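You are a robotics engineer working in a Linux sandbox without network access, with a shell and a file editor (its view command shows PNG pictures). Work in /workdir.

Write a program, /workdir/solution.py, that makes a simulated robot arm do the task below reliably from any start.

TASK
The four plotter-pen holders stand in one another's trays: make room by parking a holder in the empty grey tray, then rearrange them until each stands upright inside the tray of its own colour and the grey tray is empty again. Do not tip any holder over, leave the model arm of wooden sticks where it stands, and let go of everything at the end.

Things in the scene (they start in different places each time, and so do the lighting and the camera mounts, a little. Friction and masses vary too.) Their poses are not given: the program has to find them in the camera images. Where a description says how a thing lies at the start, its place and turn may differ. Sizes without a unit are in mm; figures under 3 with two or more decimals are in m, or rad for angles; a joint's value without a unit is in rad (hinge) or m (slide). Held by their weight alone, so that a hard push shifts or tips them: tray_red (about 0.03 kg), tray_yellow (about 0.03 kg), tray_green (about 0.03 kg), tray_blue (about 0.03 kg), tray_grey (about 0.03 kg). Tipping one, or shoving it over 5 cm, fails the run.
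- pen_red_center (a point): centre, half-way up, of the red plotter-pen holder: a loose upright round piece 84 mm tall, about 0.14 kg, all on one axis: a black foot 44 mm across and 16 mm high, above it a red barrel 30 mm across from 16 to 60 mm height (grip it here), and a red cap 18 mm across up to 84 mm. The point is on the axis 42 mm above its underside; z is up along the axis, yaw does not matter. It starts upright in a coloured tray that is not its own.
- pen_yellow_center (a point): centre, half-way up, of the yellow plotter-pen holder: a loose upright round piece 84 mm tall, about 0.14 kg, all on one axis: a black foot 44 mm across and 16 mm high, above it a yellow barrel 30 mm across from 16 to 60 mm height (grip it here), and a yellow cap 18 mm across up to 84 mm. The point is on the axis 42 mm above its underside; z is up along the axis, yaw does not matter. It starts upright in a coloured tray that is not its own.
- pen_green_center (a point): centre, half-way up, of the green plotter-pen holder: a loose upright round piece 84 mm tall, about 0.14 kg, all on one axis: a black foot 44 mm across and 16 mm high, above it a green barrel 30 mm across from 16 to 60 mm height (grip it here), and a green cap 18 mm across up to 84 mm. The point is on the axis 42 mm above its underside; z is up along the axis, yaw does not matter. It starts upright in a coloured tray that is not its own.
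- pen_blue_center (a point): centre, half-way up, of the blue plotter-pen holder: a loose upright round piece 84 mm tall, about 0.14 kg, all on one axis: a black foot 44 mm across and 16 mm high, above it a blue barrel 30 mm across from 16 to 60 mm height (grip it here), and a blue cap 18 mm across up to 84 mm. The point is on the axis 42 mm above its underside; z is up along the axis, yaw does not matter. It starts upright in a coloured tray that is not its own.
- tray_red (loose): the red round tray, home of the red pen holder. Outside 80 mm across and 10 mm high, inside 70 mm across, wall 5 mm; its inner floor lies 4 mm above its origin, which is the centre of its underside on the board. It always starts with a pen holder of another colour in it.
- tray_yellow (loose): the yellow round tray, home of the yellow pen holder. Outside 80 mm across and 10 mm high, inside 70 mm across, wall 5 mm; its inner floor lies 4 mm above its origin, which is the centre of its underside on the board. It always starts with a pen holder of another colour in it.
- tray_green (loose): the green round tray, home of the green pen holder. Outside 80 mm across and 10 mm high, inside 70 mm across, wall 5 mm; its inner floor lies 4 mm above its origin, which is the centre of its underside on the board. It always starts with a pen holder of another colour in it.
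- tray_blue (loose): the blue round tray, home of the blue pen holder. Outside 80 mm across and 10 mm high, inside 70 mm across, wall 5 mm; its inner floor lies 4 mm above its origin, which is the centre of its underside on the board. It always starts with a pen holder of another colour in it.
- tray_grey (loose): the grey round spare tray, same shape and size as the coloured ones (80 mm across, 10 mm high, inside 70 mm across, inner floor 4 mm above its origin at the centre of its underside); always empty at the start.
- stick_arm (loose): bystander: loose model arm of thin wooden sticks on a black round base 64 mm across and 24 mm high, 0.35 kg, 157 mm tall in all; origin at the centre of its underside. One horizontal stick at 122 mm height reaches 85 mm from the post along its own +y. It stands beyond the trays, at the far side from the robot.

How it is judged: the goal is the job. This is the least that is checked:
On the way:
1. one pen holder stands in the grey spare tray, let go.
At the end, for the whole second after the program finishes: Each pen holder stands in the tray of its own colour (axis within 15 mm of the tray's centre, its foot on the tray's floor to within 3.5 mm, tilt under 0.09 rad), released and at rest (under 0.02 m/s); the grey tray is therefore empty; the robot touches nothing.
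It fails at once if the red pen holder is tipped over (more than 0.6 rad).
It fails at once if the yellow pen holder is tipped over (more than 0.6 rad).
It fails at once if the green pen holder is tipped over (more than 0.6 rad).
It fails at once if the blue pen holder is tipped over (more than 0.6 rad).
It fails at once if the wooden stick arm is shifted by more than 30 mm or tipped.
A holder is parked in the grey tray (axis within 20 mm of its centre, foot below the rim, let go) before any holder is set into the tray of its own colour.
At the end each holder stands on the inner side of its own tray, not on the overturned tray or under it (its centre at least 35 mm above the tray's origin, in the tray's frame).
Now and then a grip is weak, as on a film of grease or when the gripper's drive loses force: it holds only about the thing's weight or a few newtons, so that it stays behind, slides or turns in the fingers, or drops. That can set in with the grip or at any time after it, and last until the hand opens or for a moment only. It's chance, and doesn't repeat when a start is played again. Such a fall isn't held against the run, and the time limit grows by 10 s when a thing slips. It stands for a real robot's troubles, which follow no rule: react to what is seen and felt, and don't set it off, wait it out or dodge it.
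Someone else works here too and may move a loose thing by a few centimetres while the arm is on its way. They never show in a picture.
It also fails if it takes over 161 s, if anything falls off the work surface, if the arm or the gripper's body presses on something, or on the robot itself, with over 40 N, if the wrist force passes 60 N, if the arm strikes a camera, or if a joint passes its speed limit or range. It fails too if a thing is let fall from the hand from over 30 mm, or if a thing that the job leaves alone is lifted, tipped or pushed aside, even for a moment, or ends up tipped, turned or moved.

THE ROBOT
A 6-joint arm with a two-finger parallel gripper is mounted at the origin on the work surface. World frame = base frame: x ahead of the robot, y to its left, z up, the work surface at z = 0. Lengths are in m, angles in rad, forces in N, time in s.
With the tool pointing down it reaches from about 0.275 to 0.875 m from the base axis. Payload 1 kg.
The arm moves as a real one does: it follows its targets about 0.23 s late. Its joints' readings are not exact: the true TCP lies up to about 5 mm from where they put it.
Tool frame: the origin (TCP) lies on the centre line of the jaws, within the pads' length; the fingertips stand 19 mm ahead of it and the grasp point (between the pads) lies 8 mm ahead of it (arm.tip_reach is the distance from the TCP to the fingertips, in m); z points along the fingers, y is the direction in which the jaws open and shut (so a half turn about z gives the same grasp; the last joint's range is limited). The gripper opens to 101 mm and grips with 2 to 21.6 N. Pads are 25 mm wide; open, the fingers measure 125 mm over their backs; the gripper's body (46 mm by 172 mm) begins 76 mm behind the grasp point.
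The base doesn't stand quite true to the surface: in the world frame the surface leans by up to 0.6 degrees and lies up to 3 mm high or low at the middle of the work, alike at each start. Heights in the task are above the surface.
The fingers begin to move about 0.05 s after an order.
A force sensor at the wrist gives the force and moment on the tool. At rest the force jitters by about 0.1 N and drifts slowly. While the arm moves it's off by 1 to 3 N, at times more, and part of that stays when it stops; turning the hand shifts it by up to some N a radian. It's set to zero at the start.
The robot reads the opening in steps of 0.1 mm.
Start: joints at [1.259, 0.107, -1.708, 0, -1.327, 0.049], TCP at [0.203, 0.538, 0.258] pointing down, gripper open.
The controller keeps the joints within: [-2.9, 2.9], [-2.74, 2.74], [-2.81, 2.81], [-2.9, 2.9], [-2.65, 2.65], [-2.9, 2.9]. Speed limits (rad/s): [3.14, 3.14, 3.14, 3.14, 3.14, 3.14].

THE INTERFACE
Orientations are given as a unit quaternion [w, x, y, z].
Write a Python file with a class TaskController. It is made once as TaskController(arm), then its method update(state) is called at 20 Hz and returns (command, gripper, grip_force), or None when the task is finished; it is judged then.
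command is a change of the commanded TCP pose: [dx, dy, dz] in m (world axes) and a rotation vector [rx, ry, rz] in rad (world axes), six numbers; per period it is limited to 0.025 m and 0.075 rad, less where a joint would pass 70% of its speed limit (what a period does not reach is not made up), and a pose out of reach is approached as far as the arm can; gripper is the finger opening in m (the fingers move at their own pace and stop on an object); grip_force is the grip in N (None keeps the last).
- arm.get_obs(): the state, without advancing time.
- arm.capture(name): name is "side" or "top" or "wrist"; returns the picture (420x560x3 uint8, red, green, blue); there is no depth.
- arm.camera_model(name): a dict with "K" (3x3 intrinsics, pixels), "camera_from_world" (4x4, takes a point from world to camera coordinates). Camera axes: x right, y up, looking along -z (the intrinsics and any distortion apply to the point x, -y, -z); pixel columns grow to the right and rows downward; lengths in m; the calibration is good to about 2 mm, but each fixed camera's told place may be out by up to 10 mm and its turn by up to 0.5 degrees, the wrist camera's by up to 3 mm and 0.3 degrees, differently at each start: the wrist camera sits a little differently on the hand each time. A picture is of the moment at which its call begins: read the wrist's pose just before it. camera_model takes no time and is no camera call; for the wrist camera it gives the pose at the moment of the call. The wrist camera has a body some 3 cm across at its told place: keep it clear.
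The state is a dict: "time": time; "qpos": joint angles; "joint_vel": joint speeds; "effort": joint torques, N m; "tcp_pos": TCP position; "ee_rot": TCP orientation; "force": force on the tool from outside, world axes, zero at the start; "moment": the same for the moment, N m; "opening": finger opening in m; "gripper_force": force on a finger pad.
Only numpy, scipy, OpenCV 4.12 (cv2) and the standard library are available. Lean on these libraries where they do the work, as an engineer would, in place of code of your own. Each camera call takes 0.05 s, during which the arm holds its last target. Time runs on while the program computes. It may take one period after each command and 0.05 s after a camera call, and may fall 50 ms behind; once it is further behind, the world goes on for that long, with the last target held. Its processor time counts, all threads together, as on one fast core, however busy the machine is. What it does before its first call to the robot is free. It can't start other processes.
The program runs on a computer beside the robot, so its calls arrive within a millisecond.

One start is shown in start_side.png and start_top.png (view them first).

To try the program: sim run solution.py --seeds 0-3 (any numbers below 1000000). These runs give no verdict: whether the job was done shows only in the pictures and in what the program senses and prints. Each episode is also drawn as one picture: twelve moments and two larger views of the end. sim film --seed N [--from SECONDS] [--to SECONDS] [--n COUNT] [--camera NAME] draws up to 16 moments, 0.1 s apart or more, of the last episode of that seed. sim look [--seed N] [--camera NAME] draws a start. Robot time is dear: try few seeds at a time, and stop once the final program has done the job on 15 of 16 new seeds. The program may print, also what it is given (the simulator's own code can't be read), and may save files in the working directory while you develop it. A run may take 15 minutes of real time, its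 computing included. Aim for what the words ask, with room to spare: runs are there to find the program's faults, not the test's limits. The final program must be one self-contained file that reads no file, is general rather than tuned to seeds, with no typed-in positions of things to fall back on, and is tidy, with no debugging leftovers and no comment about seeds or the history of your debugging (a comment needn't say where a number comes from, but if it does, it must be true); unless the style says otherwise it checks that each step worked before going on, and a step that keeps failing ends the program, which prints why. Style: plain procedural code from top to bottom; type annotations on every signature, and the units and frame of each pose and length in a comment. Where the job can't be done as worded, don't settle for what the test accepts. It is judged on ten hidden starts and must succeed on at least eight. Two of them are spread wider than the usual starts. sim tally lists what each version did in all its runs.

View /workdir/start_side.png

View /workdir/start_top.png

```bash
cd /workdir; ls -la; sim --help; sim run --help; nproc; python3 -c "import cv2,scipy,sys;print(cv2.__version__,scipy.__version__,sys.version)"
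```

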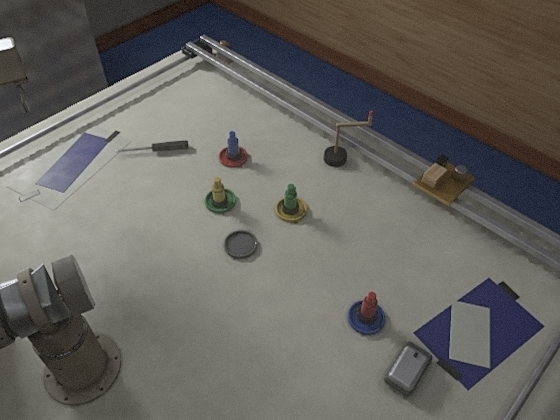

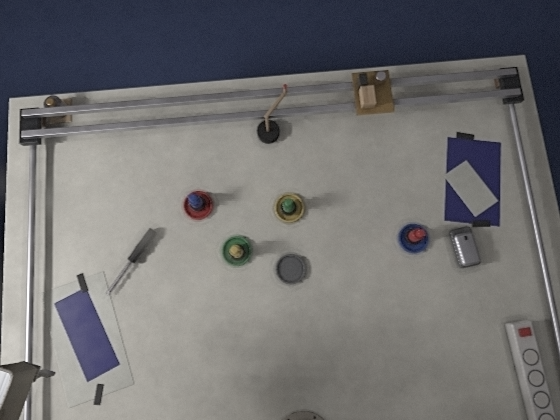

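```text
total 632
drwxr-xr-x  3 agent agent   4096 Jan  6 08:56 .
drwxr-xr-x 23 root  root    4096 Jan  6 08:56 ..
drwxr-xr-x  2 agent agent   4096 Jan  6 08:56 pics
-rw-r--r--  1 agent agent 340403 Jan  1  1970 start_side.png
-rw-r--r--  1 agent agent 288395 Jan  1  1970 start_top.png
usage: sim [-h] {run,look,film,tally} ...

positional arguments:
  {run,look,film,tally}

options:
  -h, --help            show this help message and exit
usage: sim run [-h] [--seeds SEEDS] [--film] program

positional arguments:
  program

options:
  -h, --help     show this help message and exit
  --seeds SEEDS
  --film
4
4.12.0 1.16.1 3.13.15 (main, Aug  5 2026, 12:25:43) [GCC 15.3.0]
```

```bash
cd /workdir; sim look --help; sim film --help; for s in 1 2 3 4 5 6; do sim look --seed $s --camera top; done; sim look --seed 1 --camera wrist; ls pics; sim tally
```

```text
usage: sim look [-h] [--seed SEED] [--camera CAMERA]

options:
  -h, --help       show this help message and exit
  --seed SEED
  --camera CAMERA
usage: sim film [-h] [--seed SEED] [--from START] [--to STOP] [--n N]
                [--camera CAMERA]

options:
  -h, --help       show this help message and exit
  --seed SEED
  --from START
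  --to STOP
  --n N
  --camera CAMERA
picture: /workdir/pics/look_1.png
picture: /workdir/pics/look_2.png
picture: /workdir/pics/look_3.png
picture: /workdir/pics/look_4.png
picture: /workdir/pics/look_5.png
picture: /workdir/pics/look_6.png
picture: /workdir/pics/look_7.png
look_1.png
look_2.png
look_3.png
look_4.png
look_5.png
look_6.png
look_7.png
no runs yet
```

```bash
cd /workdir; python3 -c "
import cv2,numpy as np
im=[cv2.imread(f'pics/look_{i}.png') for i in range(1,8)]
print([i.shape for i in im])
cv2.imwrite('m.png',np.vstack([np.hstack(im[:3]),np.hstack(im[3:6])]))"
```

View /workdir/m.png

View /workdir/pics/look_7.png

```text
[(420, 560, 3), (420, 560, 3), (420, 560, 3), (420, 560, 3), (420, 560, 3), (420, 560, 3), (420, 560, 3)]
```

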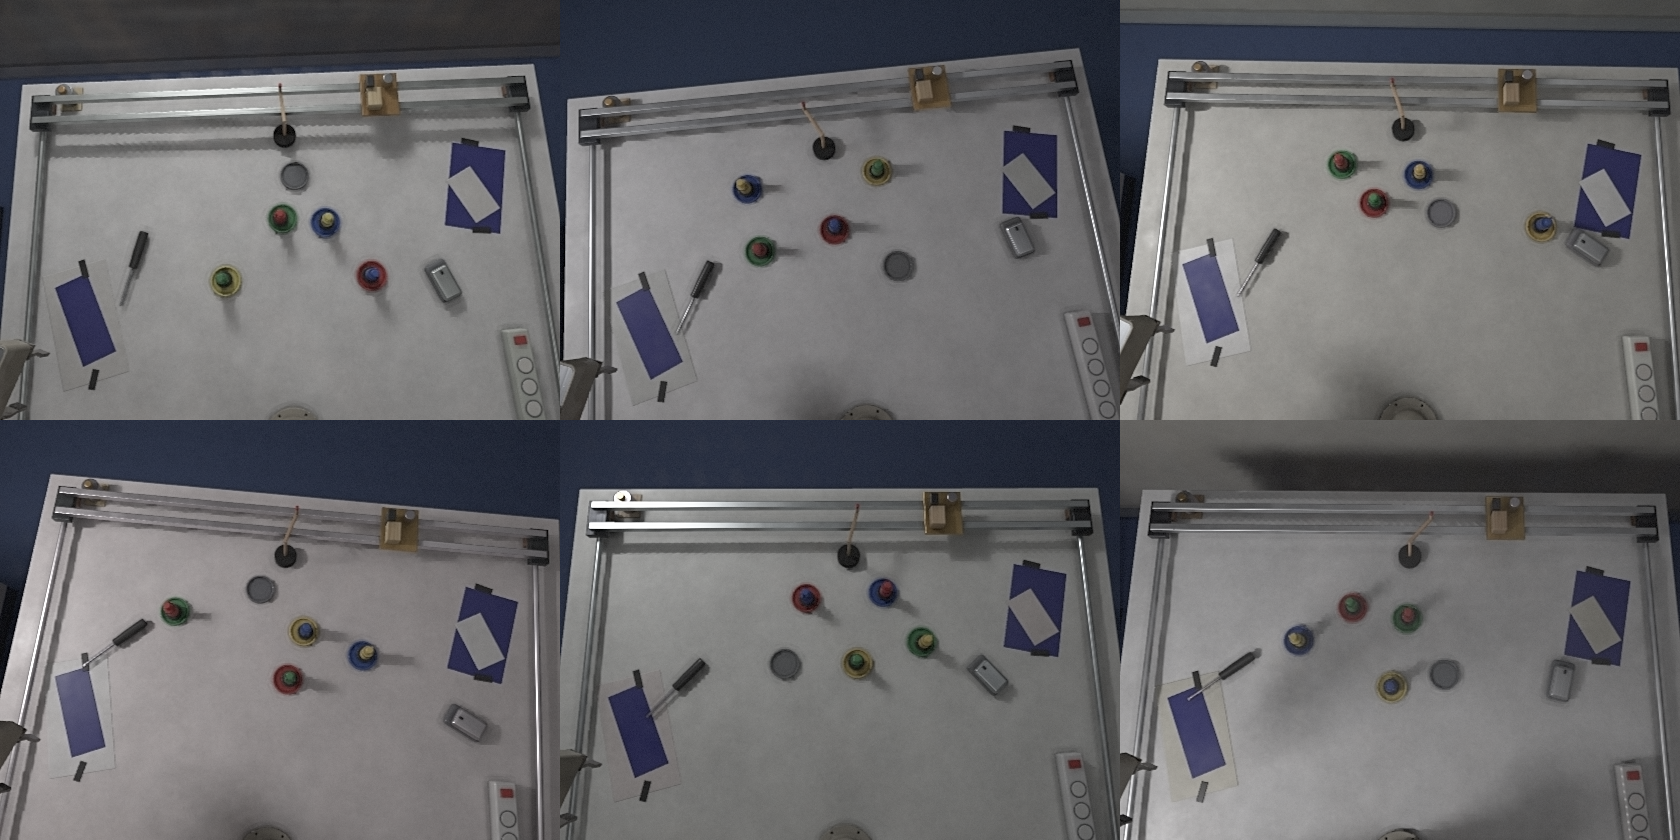

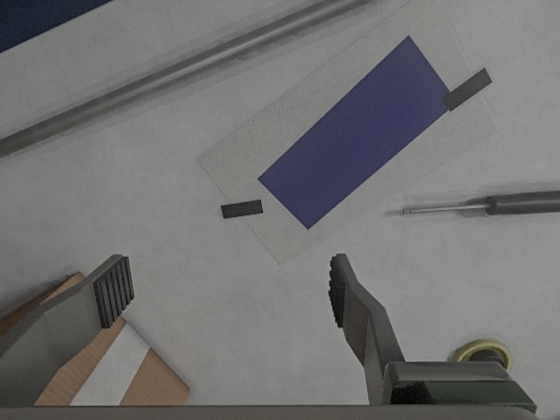

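```bash
cd /workdir; mkdir -p d; cat > probe.py <<'E'
import numpy as np, cv2, pickle
from scipy.spatial.transform import Rotation as R
np.set_printoptions(precision=4,suppress=True,linewidth=150)
class TaskController:
    def __init__(s,arm):
        s.arm=arm; s.g=s.run(); s.log=[]
    def snap(s,n):
        o=s.arm.get_obs(); m=s.arm.camera_model(n); im=s.arm.capture(n)
        s.log.append((n,o,m,im)); return m
    def go(s,p,r,g=0.101):
        while True:
            d=np.array(p)-s.p; w=(r*s.r.inv()).as_rotvec()
            n=max(np.linalg.norm(d)/0.015,np.linalg.norm(w)/0.06,1)
            d/=n;w/=n; s.p=s.p+d; s.r=R.from_rotvec(w)*s.r
            yield np.r_[d,w],g,10
            o=s.arm.get_obs(); print('%.2f'%o['time'],s.p,o['tcp_pos'],o['force'])
            if n==1:break
        for i in range(16):
            yield np.zeros(6),g,10
            o=s.arm.get_obs(); 
            if i%2:print('%.2f'%o['time'],s.p,o['tcp_pos'],o['force'],o['opening'])
        print(o['qpos'],o['ee_rot'])
    def run(s):
        o=s.arm.get_obs(); print(o,[a for a in dir(s.arm) if a[0]!='_'],s.arm.tip_reach)
        s.p=np.array(o['tcp_pos']); s.r=R.from_quat(o['ee_rot'],scalar_first=True); print(s.r.as_matrix())
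        for n in('top','side','wrist'):
            m=s.snap(n); print(n,m); print(np.linalg.inv(m['camera_from_world']))
        T=np.eye(4);T[:3,:3]=s.r.as_matrix();T[:3,3]=s.p
        print(np.linalg.inv(T)@np.linalg.inv(m['camera_from_world']))
        r0=s.r
        r1=R.from_rotvec([0,0,-1.21])*r0
        for p,r in (([.42,0,.25],r1),([.45,0,.16],r1),([.45,0.1,.16],r1),([.45,-0.1,.16],r1)):
            yield from s.go(p,r)
            s.snap('wrist');s.snap('top');s.snap('side')
        yield from s.go(p,r,0.03)
        s.snap('wrist')
        pickle.dump(s.log,open('d/probe.pkl','wb'))
    def update(s,st):
        return next(s.g,None)
E
sim run probe.py --seeds 1 | cut -c1-400
```

```text
seed 1: ran (9.5 s)
  peaks (forces smoothed over 0.04 s; joint_speed as a share of its limit): {'wrist_N': 1.51, 'joint_speed': 0.24}
  printed:
    {'time': 0.0, 'qpos': array([ 1.2589,  0.1164, -1.7219,  0.0026, -1.3271,  0.049 ]), 'joint_vel': array([ 0.    ,  0.0145, -0.0202,  0.0041, -0.0025,  0.0015]), 'effort': array([  0.0088, -16.4631,  13.5702,  -0.6072,  -0.09  ,   0.0208]), 'tcp_pos': array([0.2005, 0.5323, 0.2444]), 'ee_rot': array([ 0.0063,  0.8227,  0.5684, -0.0102]), 'force': array([0., 0., 0.]), 'moment': array([0.0116, 0.
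    [[ 0.3536  0.9353 -0.0097]
     [ 0.9351 -0.3537 -0.022 ]
     [-0.024  -0.0013 -0.9997]]
    top {'K': array([[448.9225,   0.    , 286.9284],
           [  0.    , 448.9225, 208.3371],
           [  0.    ,   0.    ,   1.    ]]), 'camera_from_world': array([[-0.0409, -0.999 , -0.0161,  0.0289],
           [ 0.9773, -0.0433,  0.2075, -0.5595],
           [-0.208 , -0.0073,  0.9781, -1.1018],
           [ 0.    ,  0.    ,  0.    ,  1.    ]])}
    [[-0.0409  0.9773 -0.208   0.3188]
     [-0.999  -0.0433 -0.0073 -0.0034]
     [-0.0161  0.2075  0.9781  1.1943]
     [ 0.      0.      0.      1.    ]]
    side {'K': array([[515.4524,   0.    , 280.801 ],
           [  0.    , 515.4524, 205.132 ],
           [  0.    ,   0.    ,   1.    ]]), 'camera_from_world': array([[ 0.6766, -0.7361, -0.0199, -0.3849],
           [ 0.5544,  0.4914,  0.6718, -0.3454],
           [-0.4847, -0.4655,  0.7405, -1.0302],
           [ 0.    ,  0.    ,  0.    ,  1.    ]])}
    [[ 0.6766  0.5544 -0.4847 -0.0475]
     [-0.7361  0.4914 -0.4655 -0.5932]
     [-0.0199  0.6718  0.7405  0.9872]
     [ 0.      0.      0.      1.    ]]
    wrist {'K': array([[319.7485,   0.    , 282.6216],
           [  0.    , 319.7485, 210.0074],
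           [  0.    ,   0.    ,   1.    ]]), 'camera_from_world': array([[ 0.9352, -0.354 , -0.0006, -0.0238],
           [ 0.3355,  0.887 , -0.3174, -0.4981],
           [ 0.1129,  0.2966,  0.9483, -0.5585],
           [ 0.    ,  0.    ,  0.    ,  1.    ]])}
    [[ 0.9352  0.3355  0.1129  0.2524]
     [-0.354   0.887   0.2966  0.5991]
     [-0.0006 -0.3174  0.9483  0.3715]
     [ 0.      0.      0.      1.    ]]
    [[-0.0003  0.9556  0.2946  0.0777]
     [ 1.      0.0005 -0.0006  0.0248]
     [-0.0007  0.2946 -0.9556 -0.129 ]
     [ 0.      0.      0.      1.    ]]
    0.20 [0.2062 0.5184 0.2445] [0.2005 0.5325 0.2447] [-0.0975  0.1512  0.2466]
    0.25 [0.2119 0.5046 0.2447] [0.2005 0.5319 0.2442] [-0.1791  1.4153 -1.0783]
    0.30 [0.2176 0.4907 0.2448] [0.202  0.5283 0.2449] [-0.9675  1.3118 -0.6373]
    0.35 [0.2233 0.4768 0.245 ] [0.2057 0.522  0.2475] [-1.0516  0.3933  0.134 ]
    0.40 [0.2291 0.463  0.2451] [0.2104 0.5147 0.2511] [0.038  0.3599 1.5309]
    0.45 [0.2348 0.4491 0.2453] [0.2152 0.5054 0.2537] [-1.1943  0.6832  0.6288]
    0.50 [0.2405 0.4352 0.2454] [0.2201 0.494  0.2546] [-0.517   2.1467  1.1993]
    0.55 [0.2462 0.4214 0.2455] [0.2253 0.4815 0.2545] [0.4779 2.326  0.9431]
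    0.60 [0.2519 0.4075 0.2457] [0.2307 0.4686 0.2546] [-0.3262  0.736  -0.2642]
    0.65 [0.2577 0.3936 0.2458] [0.2362 0.4556 0.2552] [-0.2246  0.1634 -1.8829]
    0.70 [0.2634 0.3798 0.246 ] [0.242  0.4424 0.2559] [ 0.341  -0.0874 -1.7512]
    0.75 [0.2691 0.3659 0.2461] [0.2476 0.4289 0.2563] [ 0.3346  0.7467 -2.6768]
    0.80 [0.2748 0.352  0.2463] [0.2532 0.4152 0.2565] [-0.7622 -0.9271  0.1437]
    0.85 [0.2805 0.3382 0.2464] [0.2589 0.4015 0.2567] [-1.3332 -0.7067 -1.0158]
    0.90 [0.2863 0.3243 0.2466] [0.2646 0.3878 0.257 ] [-0.5142  0.4491 -0.2091]
    0.95 [0.292  0.3104 0.2467] [0.2703 0.374  0.2573] [-0.1041  0.0155 -0.1694]
    1.00 [0.2977 0.2966 0.2469] [0.276  0.3602 0.2575] [-0.3294 -0.6841  1.2808]
    1.05 [0.3034 0.2827 0.247 ] [0.2817 0.3465 0.2577] [-2.0471 -0.361   1.5092]
    1.10 [0.3091 0.2688 0.2472] [0.2874 0.3327 0.2579] [-2.3268  0.0418 -0.2713]
    1.15 [0.3148 0.255  0.2473] [0.293  0.3189 0.258 ] [-2.3648 -1.1515 -2.0773]
    1.20 [0.3206 0.2411 0.2475] [0.2987 0.3051 0.2582] [-0.5042 -0.0935 -0.9802]
    1.25 [0.3263 0.2272 0.2476] [0.3044 0.2913 0.2584] [-0.5882  0.143  -0.0503]
    1.30 [0.332  0.2134 0.2477] [0.3101 0.2776 0.2586] [-1.3292 -0.0772  1.9521]
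    1.35 [0.3377 0.1995 0.2479] [0.3157 0.2638 0.2587] [-0.8337 -0.0873  0.6603]
    1.40 [0.3434 0.1856 0.248 ] [0.3214 0.2501 0.2589] [ 0.4688  0.686  -0.8098]
    1.45 [0.3492 0.1718 0.2482] [0.3271 0.2363 0.259 ] [ 1.2375  1.1542 -0.8814]
    1.50 [0.3549 0.1579 0.2483] [0.3328 0.2226 0.2591] [-0.9045 -0.1825 -0.4361]
    1.55 [0.3606 0.144  0.2485] [0.3384 0.2089 0.2593] [-1.0774  0.8205  0.0973]
    1.60 [0.3663 0.1302 0.2486] [0.3441 0.1952 0.2594] [-1.9529  2.4435 -1.9826]
    1.65 [0.372  0.1163 0.2488] [0.3498 0.1814 0.2595] [-2.0039  2.1503 -0.7333]
    1.70 [0.3778 0.1024 0.2489] [0.3554 0.1677 0.2596] [-2.2446 -0.9368 -0.8356]
    1.75 [0.3835 0.0886 0.2491] [0.361  0.154  0.2597] [-1.5909  0.6125 -1.0047]
    1.80 [0.3892 0.0747 0.2492] [0.3667 0.1403 0.2598] [-2.0861  1.4293  1.8264]
    1.85 [0.3949 0.0608 0.2494] [0.3719 0.1264 0.2597] [-0.1733  0.6281  3.248 ]
    1.90 [0.4006 0.047  0.2495] [0.377  0.1125 0.2595] [-0.8708  0.7503  1.4616]
    1.95 [0.4063 0.0331 0.2497] [0.3826 0.0989 0.2594] [ 0.7891  1.1143 -1.118 ]
    2.00 [0.4121 0.0192 0.2498] [0.3882 0.0852 0.2596] [-1.1662  0.3579 -1.0634]
    2.05 [0.4178 0.0054 0.2499] [0.394  0.0715 0.2599] [-1.5057  0.397   0.3269]
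    2.10 [0.42 0.   0.25] [0.3996 0.0578 0.26  ] [-1.1432  0.3151 -0.5068]
    2.20 [0.42 0.   0.25] [0.4093 0.0333 0.26  ] [ 0.5036  0.235  -1.6825] 0.100793
    2.30 [0.42 0.   0.25] [0.4143 0.0188 0.2599] [ 0.0816 -0.1593  0.0462] 0.100793
    2.40 [0.42 0.   0.25] [0.4174 0.0117 0.2605] [-0.8416 -0.6872  0.5314] 0.100793
    2.50 [0.42 0.   0.25] [0.4198 0.0086 0.2618] [-0.8494  0.2497 -0.0189] 0.100793
    2.60 [0.42 0.   0.25] [0.421  0.0073 0.2624] [-1.3709  0.2311 -0.1074] 0.100793
    2.70 [0.42 0.   0.25] [0.4217 0.0067 0.2627] [-1.2491 -0.1089  0.0133] 0.100793
    2.80 [0.42 0.   0.25] [0.4221 0.0064 0.2629] [-1.3367  0.0838 -0.0525] 0.100793
    2.90 [0.42 0.   0.25] [0.4223 0.0062 0.263 ] [-1.3722  0.1753 -0.2925] 0.100793
    [ 0.0811 -0.2811 -2.0594  0.0004 -1.3636  0.0802] [-0.0002  1.      0.0004 -0.0002]
    3.10 [0.4247 0.     0.2358] [0.4225 0.0059 0.263 ] [-1.5949  0.1345 -0.1013]
    3.15 [0.4295 0.     0.2215] [0.4234 0.0059 0.2627] [-1.9057  0.178   0.8064]
    3.20 [0.4342 0.     0.2073] [0.4266 0.0059 0.2606] [-0.3222  0.0459  0.2318]
    3.25 [0.439  0.     0.1931] [0.4297 0.0059 0.2545] [-0.6601  0.9922  0.3269]
    3.30 [0.4437 0.     0.1788] [0.4322 0.006  0.2445] [-1.3971  0.7744 -0.1793]
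    3.35 [0.4485 0.     0.1646] [0.4352 0.0059 0.2327] [-2.9784 -1.0904 -0.7529]
    3.40 [0.45 0.   0.16] [0.439  0.0059 0.2207] [-0.7593 -0.8925 -0.031 ]
    3.50 [0.45 0.   0.16] [0.4452 0.0057 0.1975] [-1.649   0.0852 -1.5021] 0.100793
    3.60 [0.45 0.   0.16] [0.4483 0.0056 0.1835] [-1.1134 -0.0916 -2.1678] 0.100793
    3.70 [0.45 0.   0.16] [0.4512 0.0057 0.1785] [-1.2063 -0.2374 -0.922 ] 0.100793
    3.80 [0.45 0.   0.16] [0.4524 0.0057 0.1762] [-0.8055  0.0679 -0.3435] 0.100793
    3.90 [0.45 0.   0.16] [0.4527 0.0057 0.175 ] [-1.5409  0.2126 -0.3288] 0.100793
    4.00 [0.45 0.   0.16] [0.4528 0.0057 0.1744] [-1.317   0.2273 -0.2549] 0.100793
    4.10 [0.45 0.   0.16] [0.4528 0.0057 0.1739] [-1.4135  0.1915 -0.331 ] 0.100793
    4.20 [0.45 0.   0.16] [0.4527 0.0057 0.1736] [-1.2721  0.0474 -0.1916] 0.100793
    [ 0.0749 -0.1254 -2.1001 -0.0002 -1.1661  0.0749] [0.0001 1.     0.     0.0004]
    4.40 [0.45  0.015 0.16 ] [0.4526 0.0057 0.1733] [-1.3479  0.12   -0.078 ]
    4.45 [0.45 0.03 0.16] [0.4526 0.0062 0.1732] [-1.4718 -1.4287  0.2417]
    4.50 [0.45  0.045 0.16 ] [0.4526 0.0104 0.173 ] [-1.0526 -0.654   0.706 ]
    4.55 [0.45 0.06 0.16] [0.4522 0.0179 0.1726] [ 0.5267 -0.6286  0.8999]
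    4.60 [0.45  0.075 0.16 ] [0.452  0.0272 0.1721] [-0.189  -1.3437  0.8683]
    4.65 [0.45 0.09 0.16] [0.4521 0.0382 0.1719] [ 0.3638 -1.591   0.2227]
    4.70 [0.45 0.1  0.16] [0.4524 0.0506 0.172 ] [ 0.1327 -1.8208 -1.3246]
    4.80 [0.45 0.1  0.16] [0.4528 0.0754 0.1721] [-1.2196  0.8482  0.5806] 0.100793
    4.90 [0.45 0.1  0.16] [0.4523 0.0908 0.172 ] [-1.3166  0.6506 -0.1924] 0.100793
    5.00 [0.45 0.1  0.16] [0.452  0.0987 0.1721] [-1.6888 -0.1791  0.3294] 0.100793
    5.10 [0.45 0.1  0.16] [0.4522 0.1023 0.1725] [-1.1982  0.4613 -0.2328] 0.100793
    5.20 [0.45 0.1  0.16] [0.4524 0.1039 0.1728] [-1.2697  0.1825  0.0127] 0.100793
    5.30 [0.45 0.1  0.16] [0.4524 0.1046 0.1729] [-1.1926 -0.0404  0.0295] 0.100793
    5.40 [0.45 0.1  0.16] [0.4525 0.1051 0.173 ] [-1.2464 -0.056  -0.1143] 0.100793
    5.50 [0.45 0.1  0.16] [0.4525 0.1053 0.1731] [-1.1816 -0.0844  0.0247] 0.100793
    [ 0.2893 -0.0934 -2.072   0.     -1.1631  0.2898] [ 0.      1.     -0.0003 -0.0001]
    5.70 [0.45  0.085 0.16 ] [0.4525 0.1056 0.1731] [-1.2344  0.0649 -0.0988]
    5.75 [0.45 0.07 0.16] [0.4526 0.1051 0.1731] [-1.4111  2.307  -0.4027]
    5.80 [0.45  0.055 0.16 ] [0.4533 0.1011 0.1734] [-0.8353  1.4967 -0.4466]
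    5.85 [0.45 0.04 0.16] [0.4538 0.0935 0.1738] [-1.194   0.7483 -0.204 ]
    5.90 [0.45  0.025 0.16 ] [0.454  0.0842 0.1739] [-2.0988  1.4172 -0.4208]
    5.95 [0.45 0.01 0.16] [0.4542 0.073  0.1738] [-2.4208  0.6694 -0.9235]
    6.00 [ 0.45  -0.005  0.16 ] [0.4544 0.0604 0.1738] [-2.4839 -1.1817  0.5942]
    6.05 [ 0.45 -0.02  0.16] [0.4547 0.0472 0.1738] [-0.5126 -1.0687  1.1891]
    6.10 [ 0.45  -0.035  0.16 ] [0.4549 0.0334 0.1739] [-1.4184  0.738   0.1945]
    6.15 [ 0.45 -0.05  0.16] [0.4551 0.0192 0.174 ] [-0.4323  0.6915 -0.4247]
    6.20 [ 0.45  -0.065  0.16 ] [0.4552 0.0047 0.1739] [-1.8136  1.3051  0.4106]
    6.25 [ 0.45 -0.08  0.16] [ 0.4553 -0.01    0.1739] [-0.8797  1.4706  1.1613]
    6.30 [ 0.45  -0.095  0.16 ] [ 0.4547 -0.0248  0.1738] [-0.6111 -0.1924 -0.8766]
    6.35 [ 0.45 -0.1   0.16] [ 0.4544 -0.0395  0.1734] [-2.101   0.078  -0.9753]
    6.45 [ 0.45 -0.1   0.16] [ 0.4538 -0.0658  0.1732] [-0.4234 -1.3255 -1.0642] 0.100793
    6.55 [ 0.45 -0.1   0.16] [ 0.4531 -0.0808  0.1731] [-1.4761  0.3612  0.5387] 0.100793
    6.65 [ 0.45 -0.1   0.16] [ 0.4527 -0.0881  0.1731] [-1.1756 -0.7338 -0.1264] 0.100793
    6.75 [ 0.45 -0.1   0.16] [ 0.4526 -0.0912  0.1731] [-0.9725 -0.1136  0.0733] 0.100793
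    6.85 [ 0.45 -0.1   0.16] [ 0.4526 -0.0926  0.1731] [-1.1698  0.2525 -0.3219] 0.100793
    6.95 [ 0.45 -0.1   0.16] [ 0.4526 -0.0933  0.1731] [-1.3363  0.2281 -0.1537] 0.100793
    7.05 [ 0.45 -0.1   0.16] [ 0.4526 -0.0937  0.1732] [-0.8916  0.039  -0.2671] 0.100793
    7.15 [ 0.45 -0.1   0.16] [ 0.4526 -0.0939  0.1731] [-1.1186  0.2438 -0.0247] 0.100793
    [-0.1436 -0.0997 -2.0777  0.     -1.1636 -0.1442] [-0.      1.      0.0003  0.    ]
    7.35 [ 0.45 -0.1   0.16] [ 0.4525 -0.0942  0.1731] [-1.2917 -0.1029 -0.1154]
    7.45 [ 0.45 -0.1   0.16] [ 0.4525 -0.0942  0.1731] [-1.0455  0.0125 -0.0499] 0.09196
    7.55 [ 0.45 -0.1   0.16] [ 0.4525 -0.0943  0.1731] [-1.1768 -0.0049 -0.114 ] 0.078287
    7.65 [ 0.45 -0.1   0.16] [ 0.4525 -0.0943  0.1731] [-1.143   0.0125 -0.1082] 0.064009
    7.75 [ 0.45 -0.1   0.16] [ 0.4525 -0.0943  0.1731] [-1.1768 -0.0982 -0.0219] 0.049731
    7.85 [ 0.45 -0.1   0.16] [ 0.4525 -0.0943  0.1731] [-1.2152  0.099  -0.0611] 0.035574
    7.95 [ 0.45 -0.1   0.16] [ 0.4525 -0.0943  0.1731] [-1.1527  0.0173 -0.1197] 0.030734
    8.05 [ 0.45 -0.1   0.16] [ 0.4525 -0.0943  0.1731] [-1.1599  0.1502 -0.0699] 0.030129
    8.15 [ 0.45 -0.1   0.16] [ 0.4525 -0.0943  0.1731] [-1.1782  0.0569 -0.0277] 0.030008
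    [-0.1445 -0.0996 -2.0776  0.     -1.1636 -0.1445] [-0.  1. -0. -0.]
seed 1 drawn, picture: /workdir/pics/film_1_1.png
1 run
```

```bash
cd /workdir; python3 -c "
import cv2,numpy as np,pickle
L=pickle.load(open('d/probe.pkl','rb'))
print(L[0][1])
w=[l[3][...,::-1] for l in L if l[0]=='wrist']
cv2.imwrite('m.png',np.vstack([np.hstack(w[:3]),np.hstack(w[3:6])]))
t=[l[3][...,::-1] for l in L if l[0]=='top'];s=[l[3][...,::-1] for l in L if l[0]=='side']
cv2.imwrite('m2.png',np.vstack([np.hstack(t[1:4]),np.hstack(s[1:4])]))
cv2.imwrite('m3.png',cv2.resize(t[0][110:320,180:410],None,fx=5,fy=5,interpolation=cv2.INTER_CUBIC))
"
```

View /workdir/m.png

View /workdir/m2.png

View /workdir/m3.png

```text
{'time': 0.0, 'qpos': array([ 1.25891618,  0.11641132, -1.72193667,  0.00256304, -1.32711632,
        0.04901521]), 'joint_vel': array([ 4.51455485e-05,  1.45311530e-02, -2.02064046e-02,  4.05641116e-03,
       -2.50498227e-03,  1.46925458e-03]), 'effort': array([ 8.77818699e-03, -1.64631079e+01,  1.35701778e+01, -6.07204426e-01,
       -8.99681912e-02,  2.08069169e-02]), 'tcp_pos': array([0.2004728 , 0.53230163, 0.24437585]), 'ee_rot': array([ 0.00627678,  0.82265527,  0.56841386, -0.01022724]), 'force': array([0., 0., 0.]), 'moment': array([0.01160014, 0.00773298, 0.00437106]), 'gripper_force': 0.0, 'opening': 0.100793}
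```

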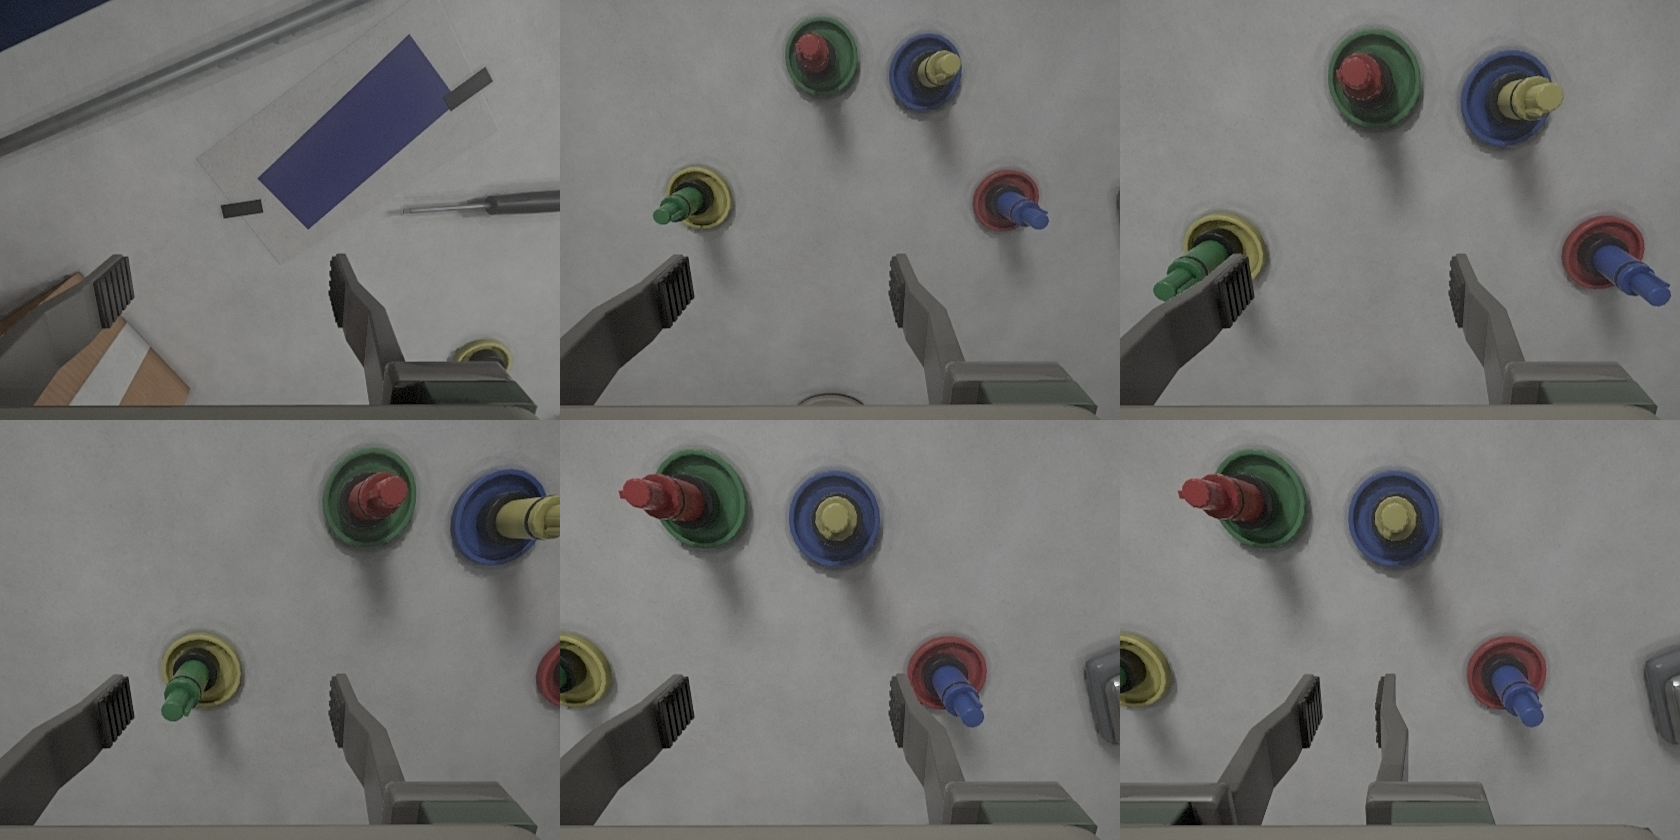

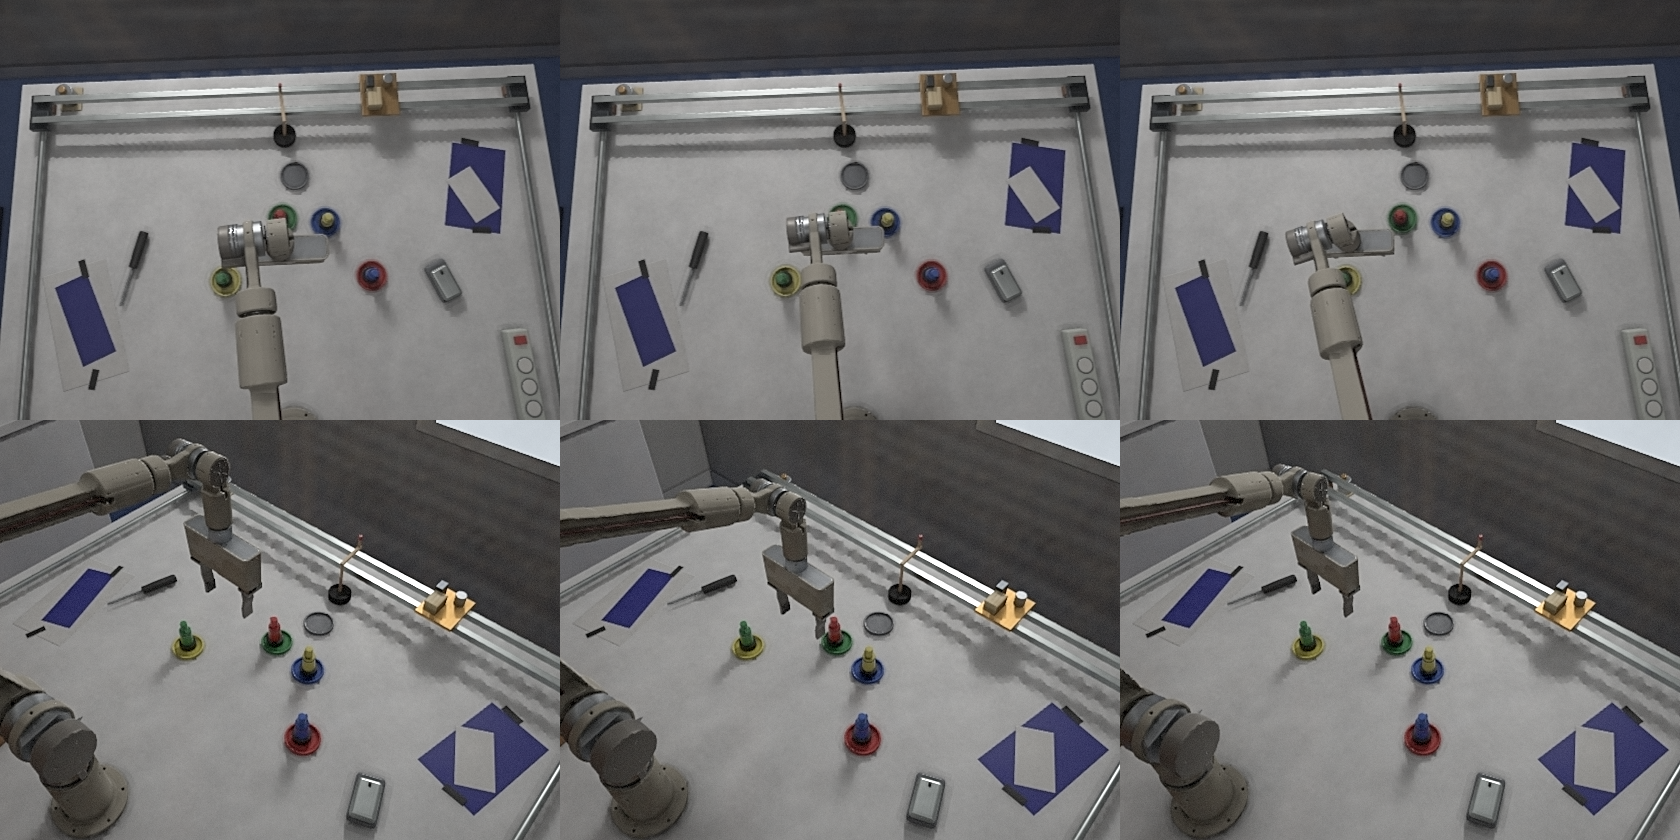

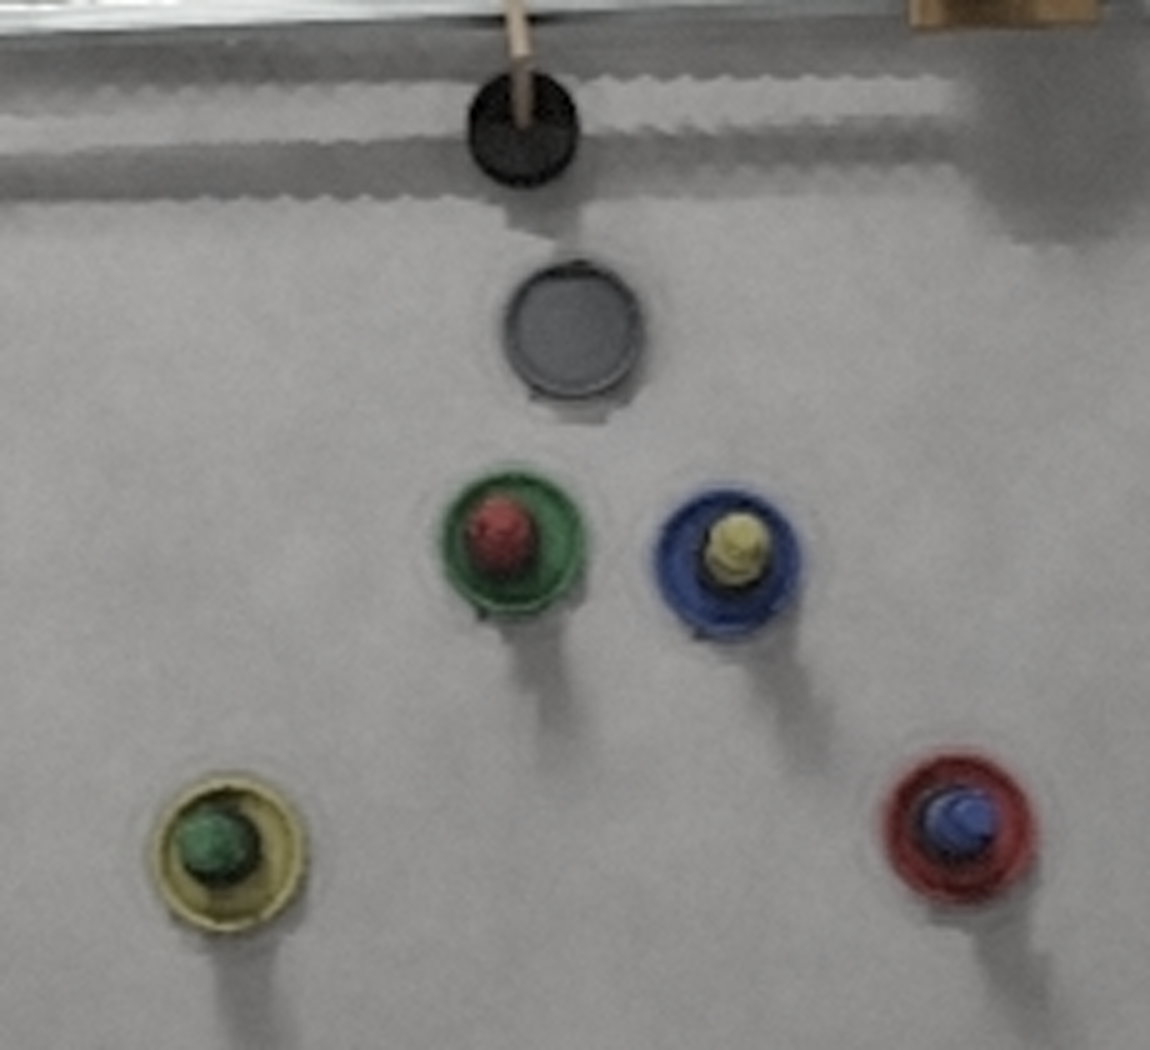

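```bash
cd /workdir; for s in $(seq 10 33); do sim look --seed $s --camera top >/dev/null; done; ls pics | wc -l; python3 -c "
import cv2,numpy as np,pickle
im=[cv2.imread(f'pics/look_{i}.png')[60:340,90:490] for i in range(8,32)]
cv2.imwrite('m.png',np.vstack([np.hstack(im[i:i+5]) for i in range(0,20,5)]))
L=pickle.load(open('d/probe.pkl','rb'))
w=[l[3] for l in L if l[0]=='wrist']
cv2.imwrite('m2.png',cv2.resize(w[4][10:320,40:460,::-1],None,fx=3,fy=3,interpolation=cv2.INTER_CUBIC))
for I in (w[2],L[0][3][150:300,190:400]):
  h=cv2.cvtColor(cv2.GaussianBlur(I,(0,0),1).astype('f4')/255,cv2.COLOR_RGB2HSV).reshape(-1,3)
  m=(h[:,1]>.25)&(h[:,2]>.15)
  print(np.histogram(h[m,0],36,(0,360))[0], np.median(h,0))
  for a,b in((340,360),(40,70),(100,170),(200,250)):
    k=m&(h[:,0]>a)&(h[:,0]<b); print(np.percentile(h[k],[10,50,90],axis=0).round(2).T.tolist())
"
```

View /workdir/m.png

View /workdir/m2.png

```text
32
[3049   86   20    1    3 3748    9    6    3   18   49  101 2720  180
    0    0    0    0    0    0    0    0 5335  286    9    0    0    0
    0    0    0    0    1   11   35 1037] [5.9998177e+01 1.4598535e-02 5.0588238e-01]
[[355.28, 357.78, 358.5], [0.31, 0.4, 0.46], [0.22, 0.3, 0.37]]
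[[53.51, 54.55, 55.38], [0.28, 0.35, 0.43], [0.25, 0.44, 0.52]]
[[123.16, 127.5, 130.0], [0.26, 0.3, 0.38], [0.25, 0.32, 0.37]]
[[225.0, 226.36, 228.57], [0.29, 0.39, 0.47], [0.24, 0.35, 0.42]]
[440  30  14  10   3 453  45  27  20  30  19  20 226   8   0   0   0   0
   0   0   0   2 457  35  18   7   7   7   3   0   6   3   8  13  34 130] [2.9999544e+01 1.3422815e-02 5.8039218e-01]
[[346.96, 356.19, 358.42], [0.36, 0.45, 0.51], [0.19, 0.28, 0.37]]
[[52.31, 53.79, 60.0], [0.28, 0.35, 0.39], [0.24, 0.38, 0.48]]
[[115.51, 127.06, 129.23], [0.26, 0.29, 0.32], [0.18, 0.29, 0.36]]
[[223.64, 225.41, 230.32], [0.29, 0.41, 0.49], [0.22, 0.31, 0.38]]
```

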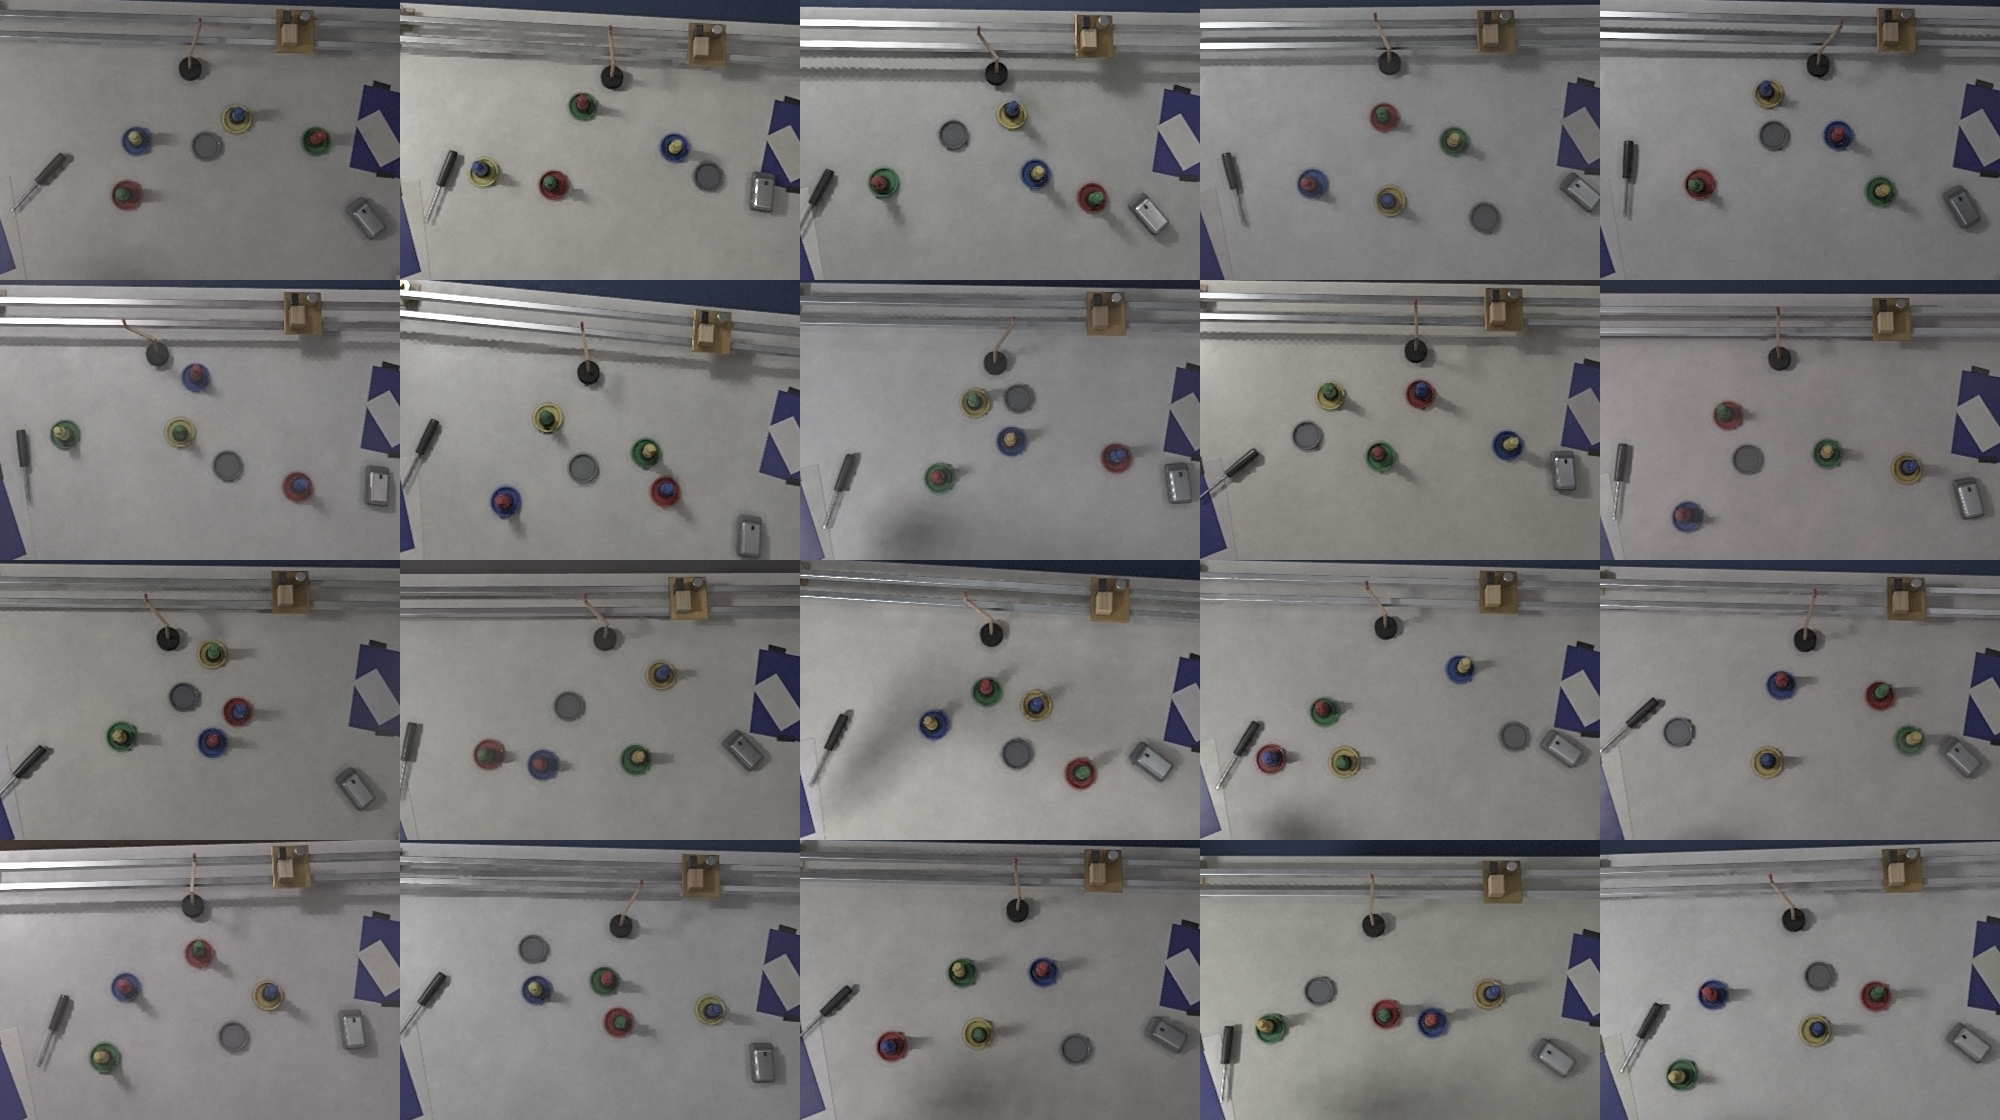

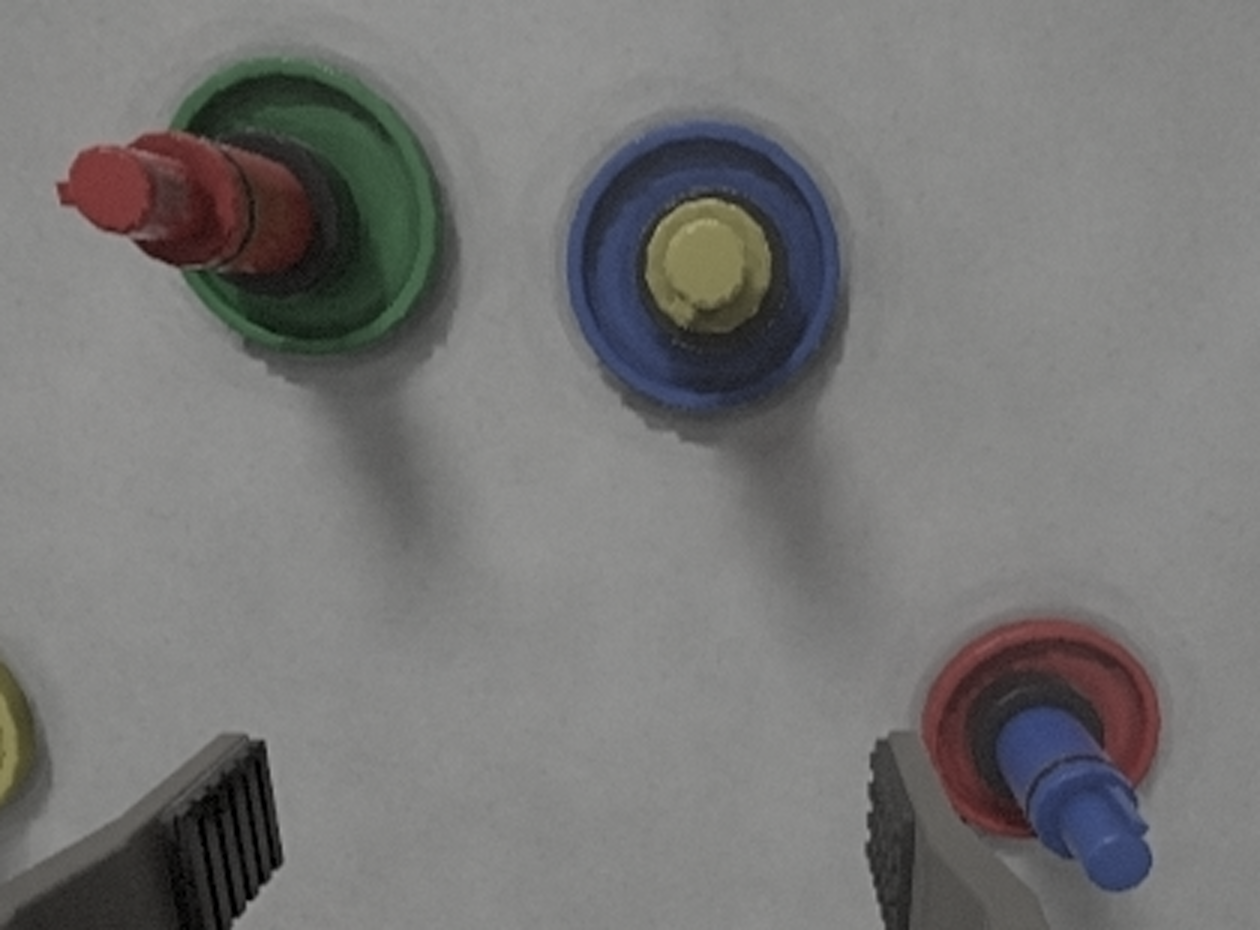

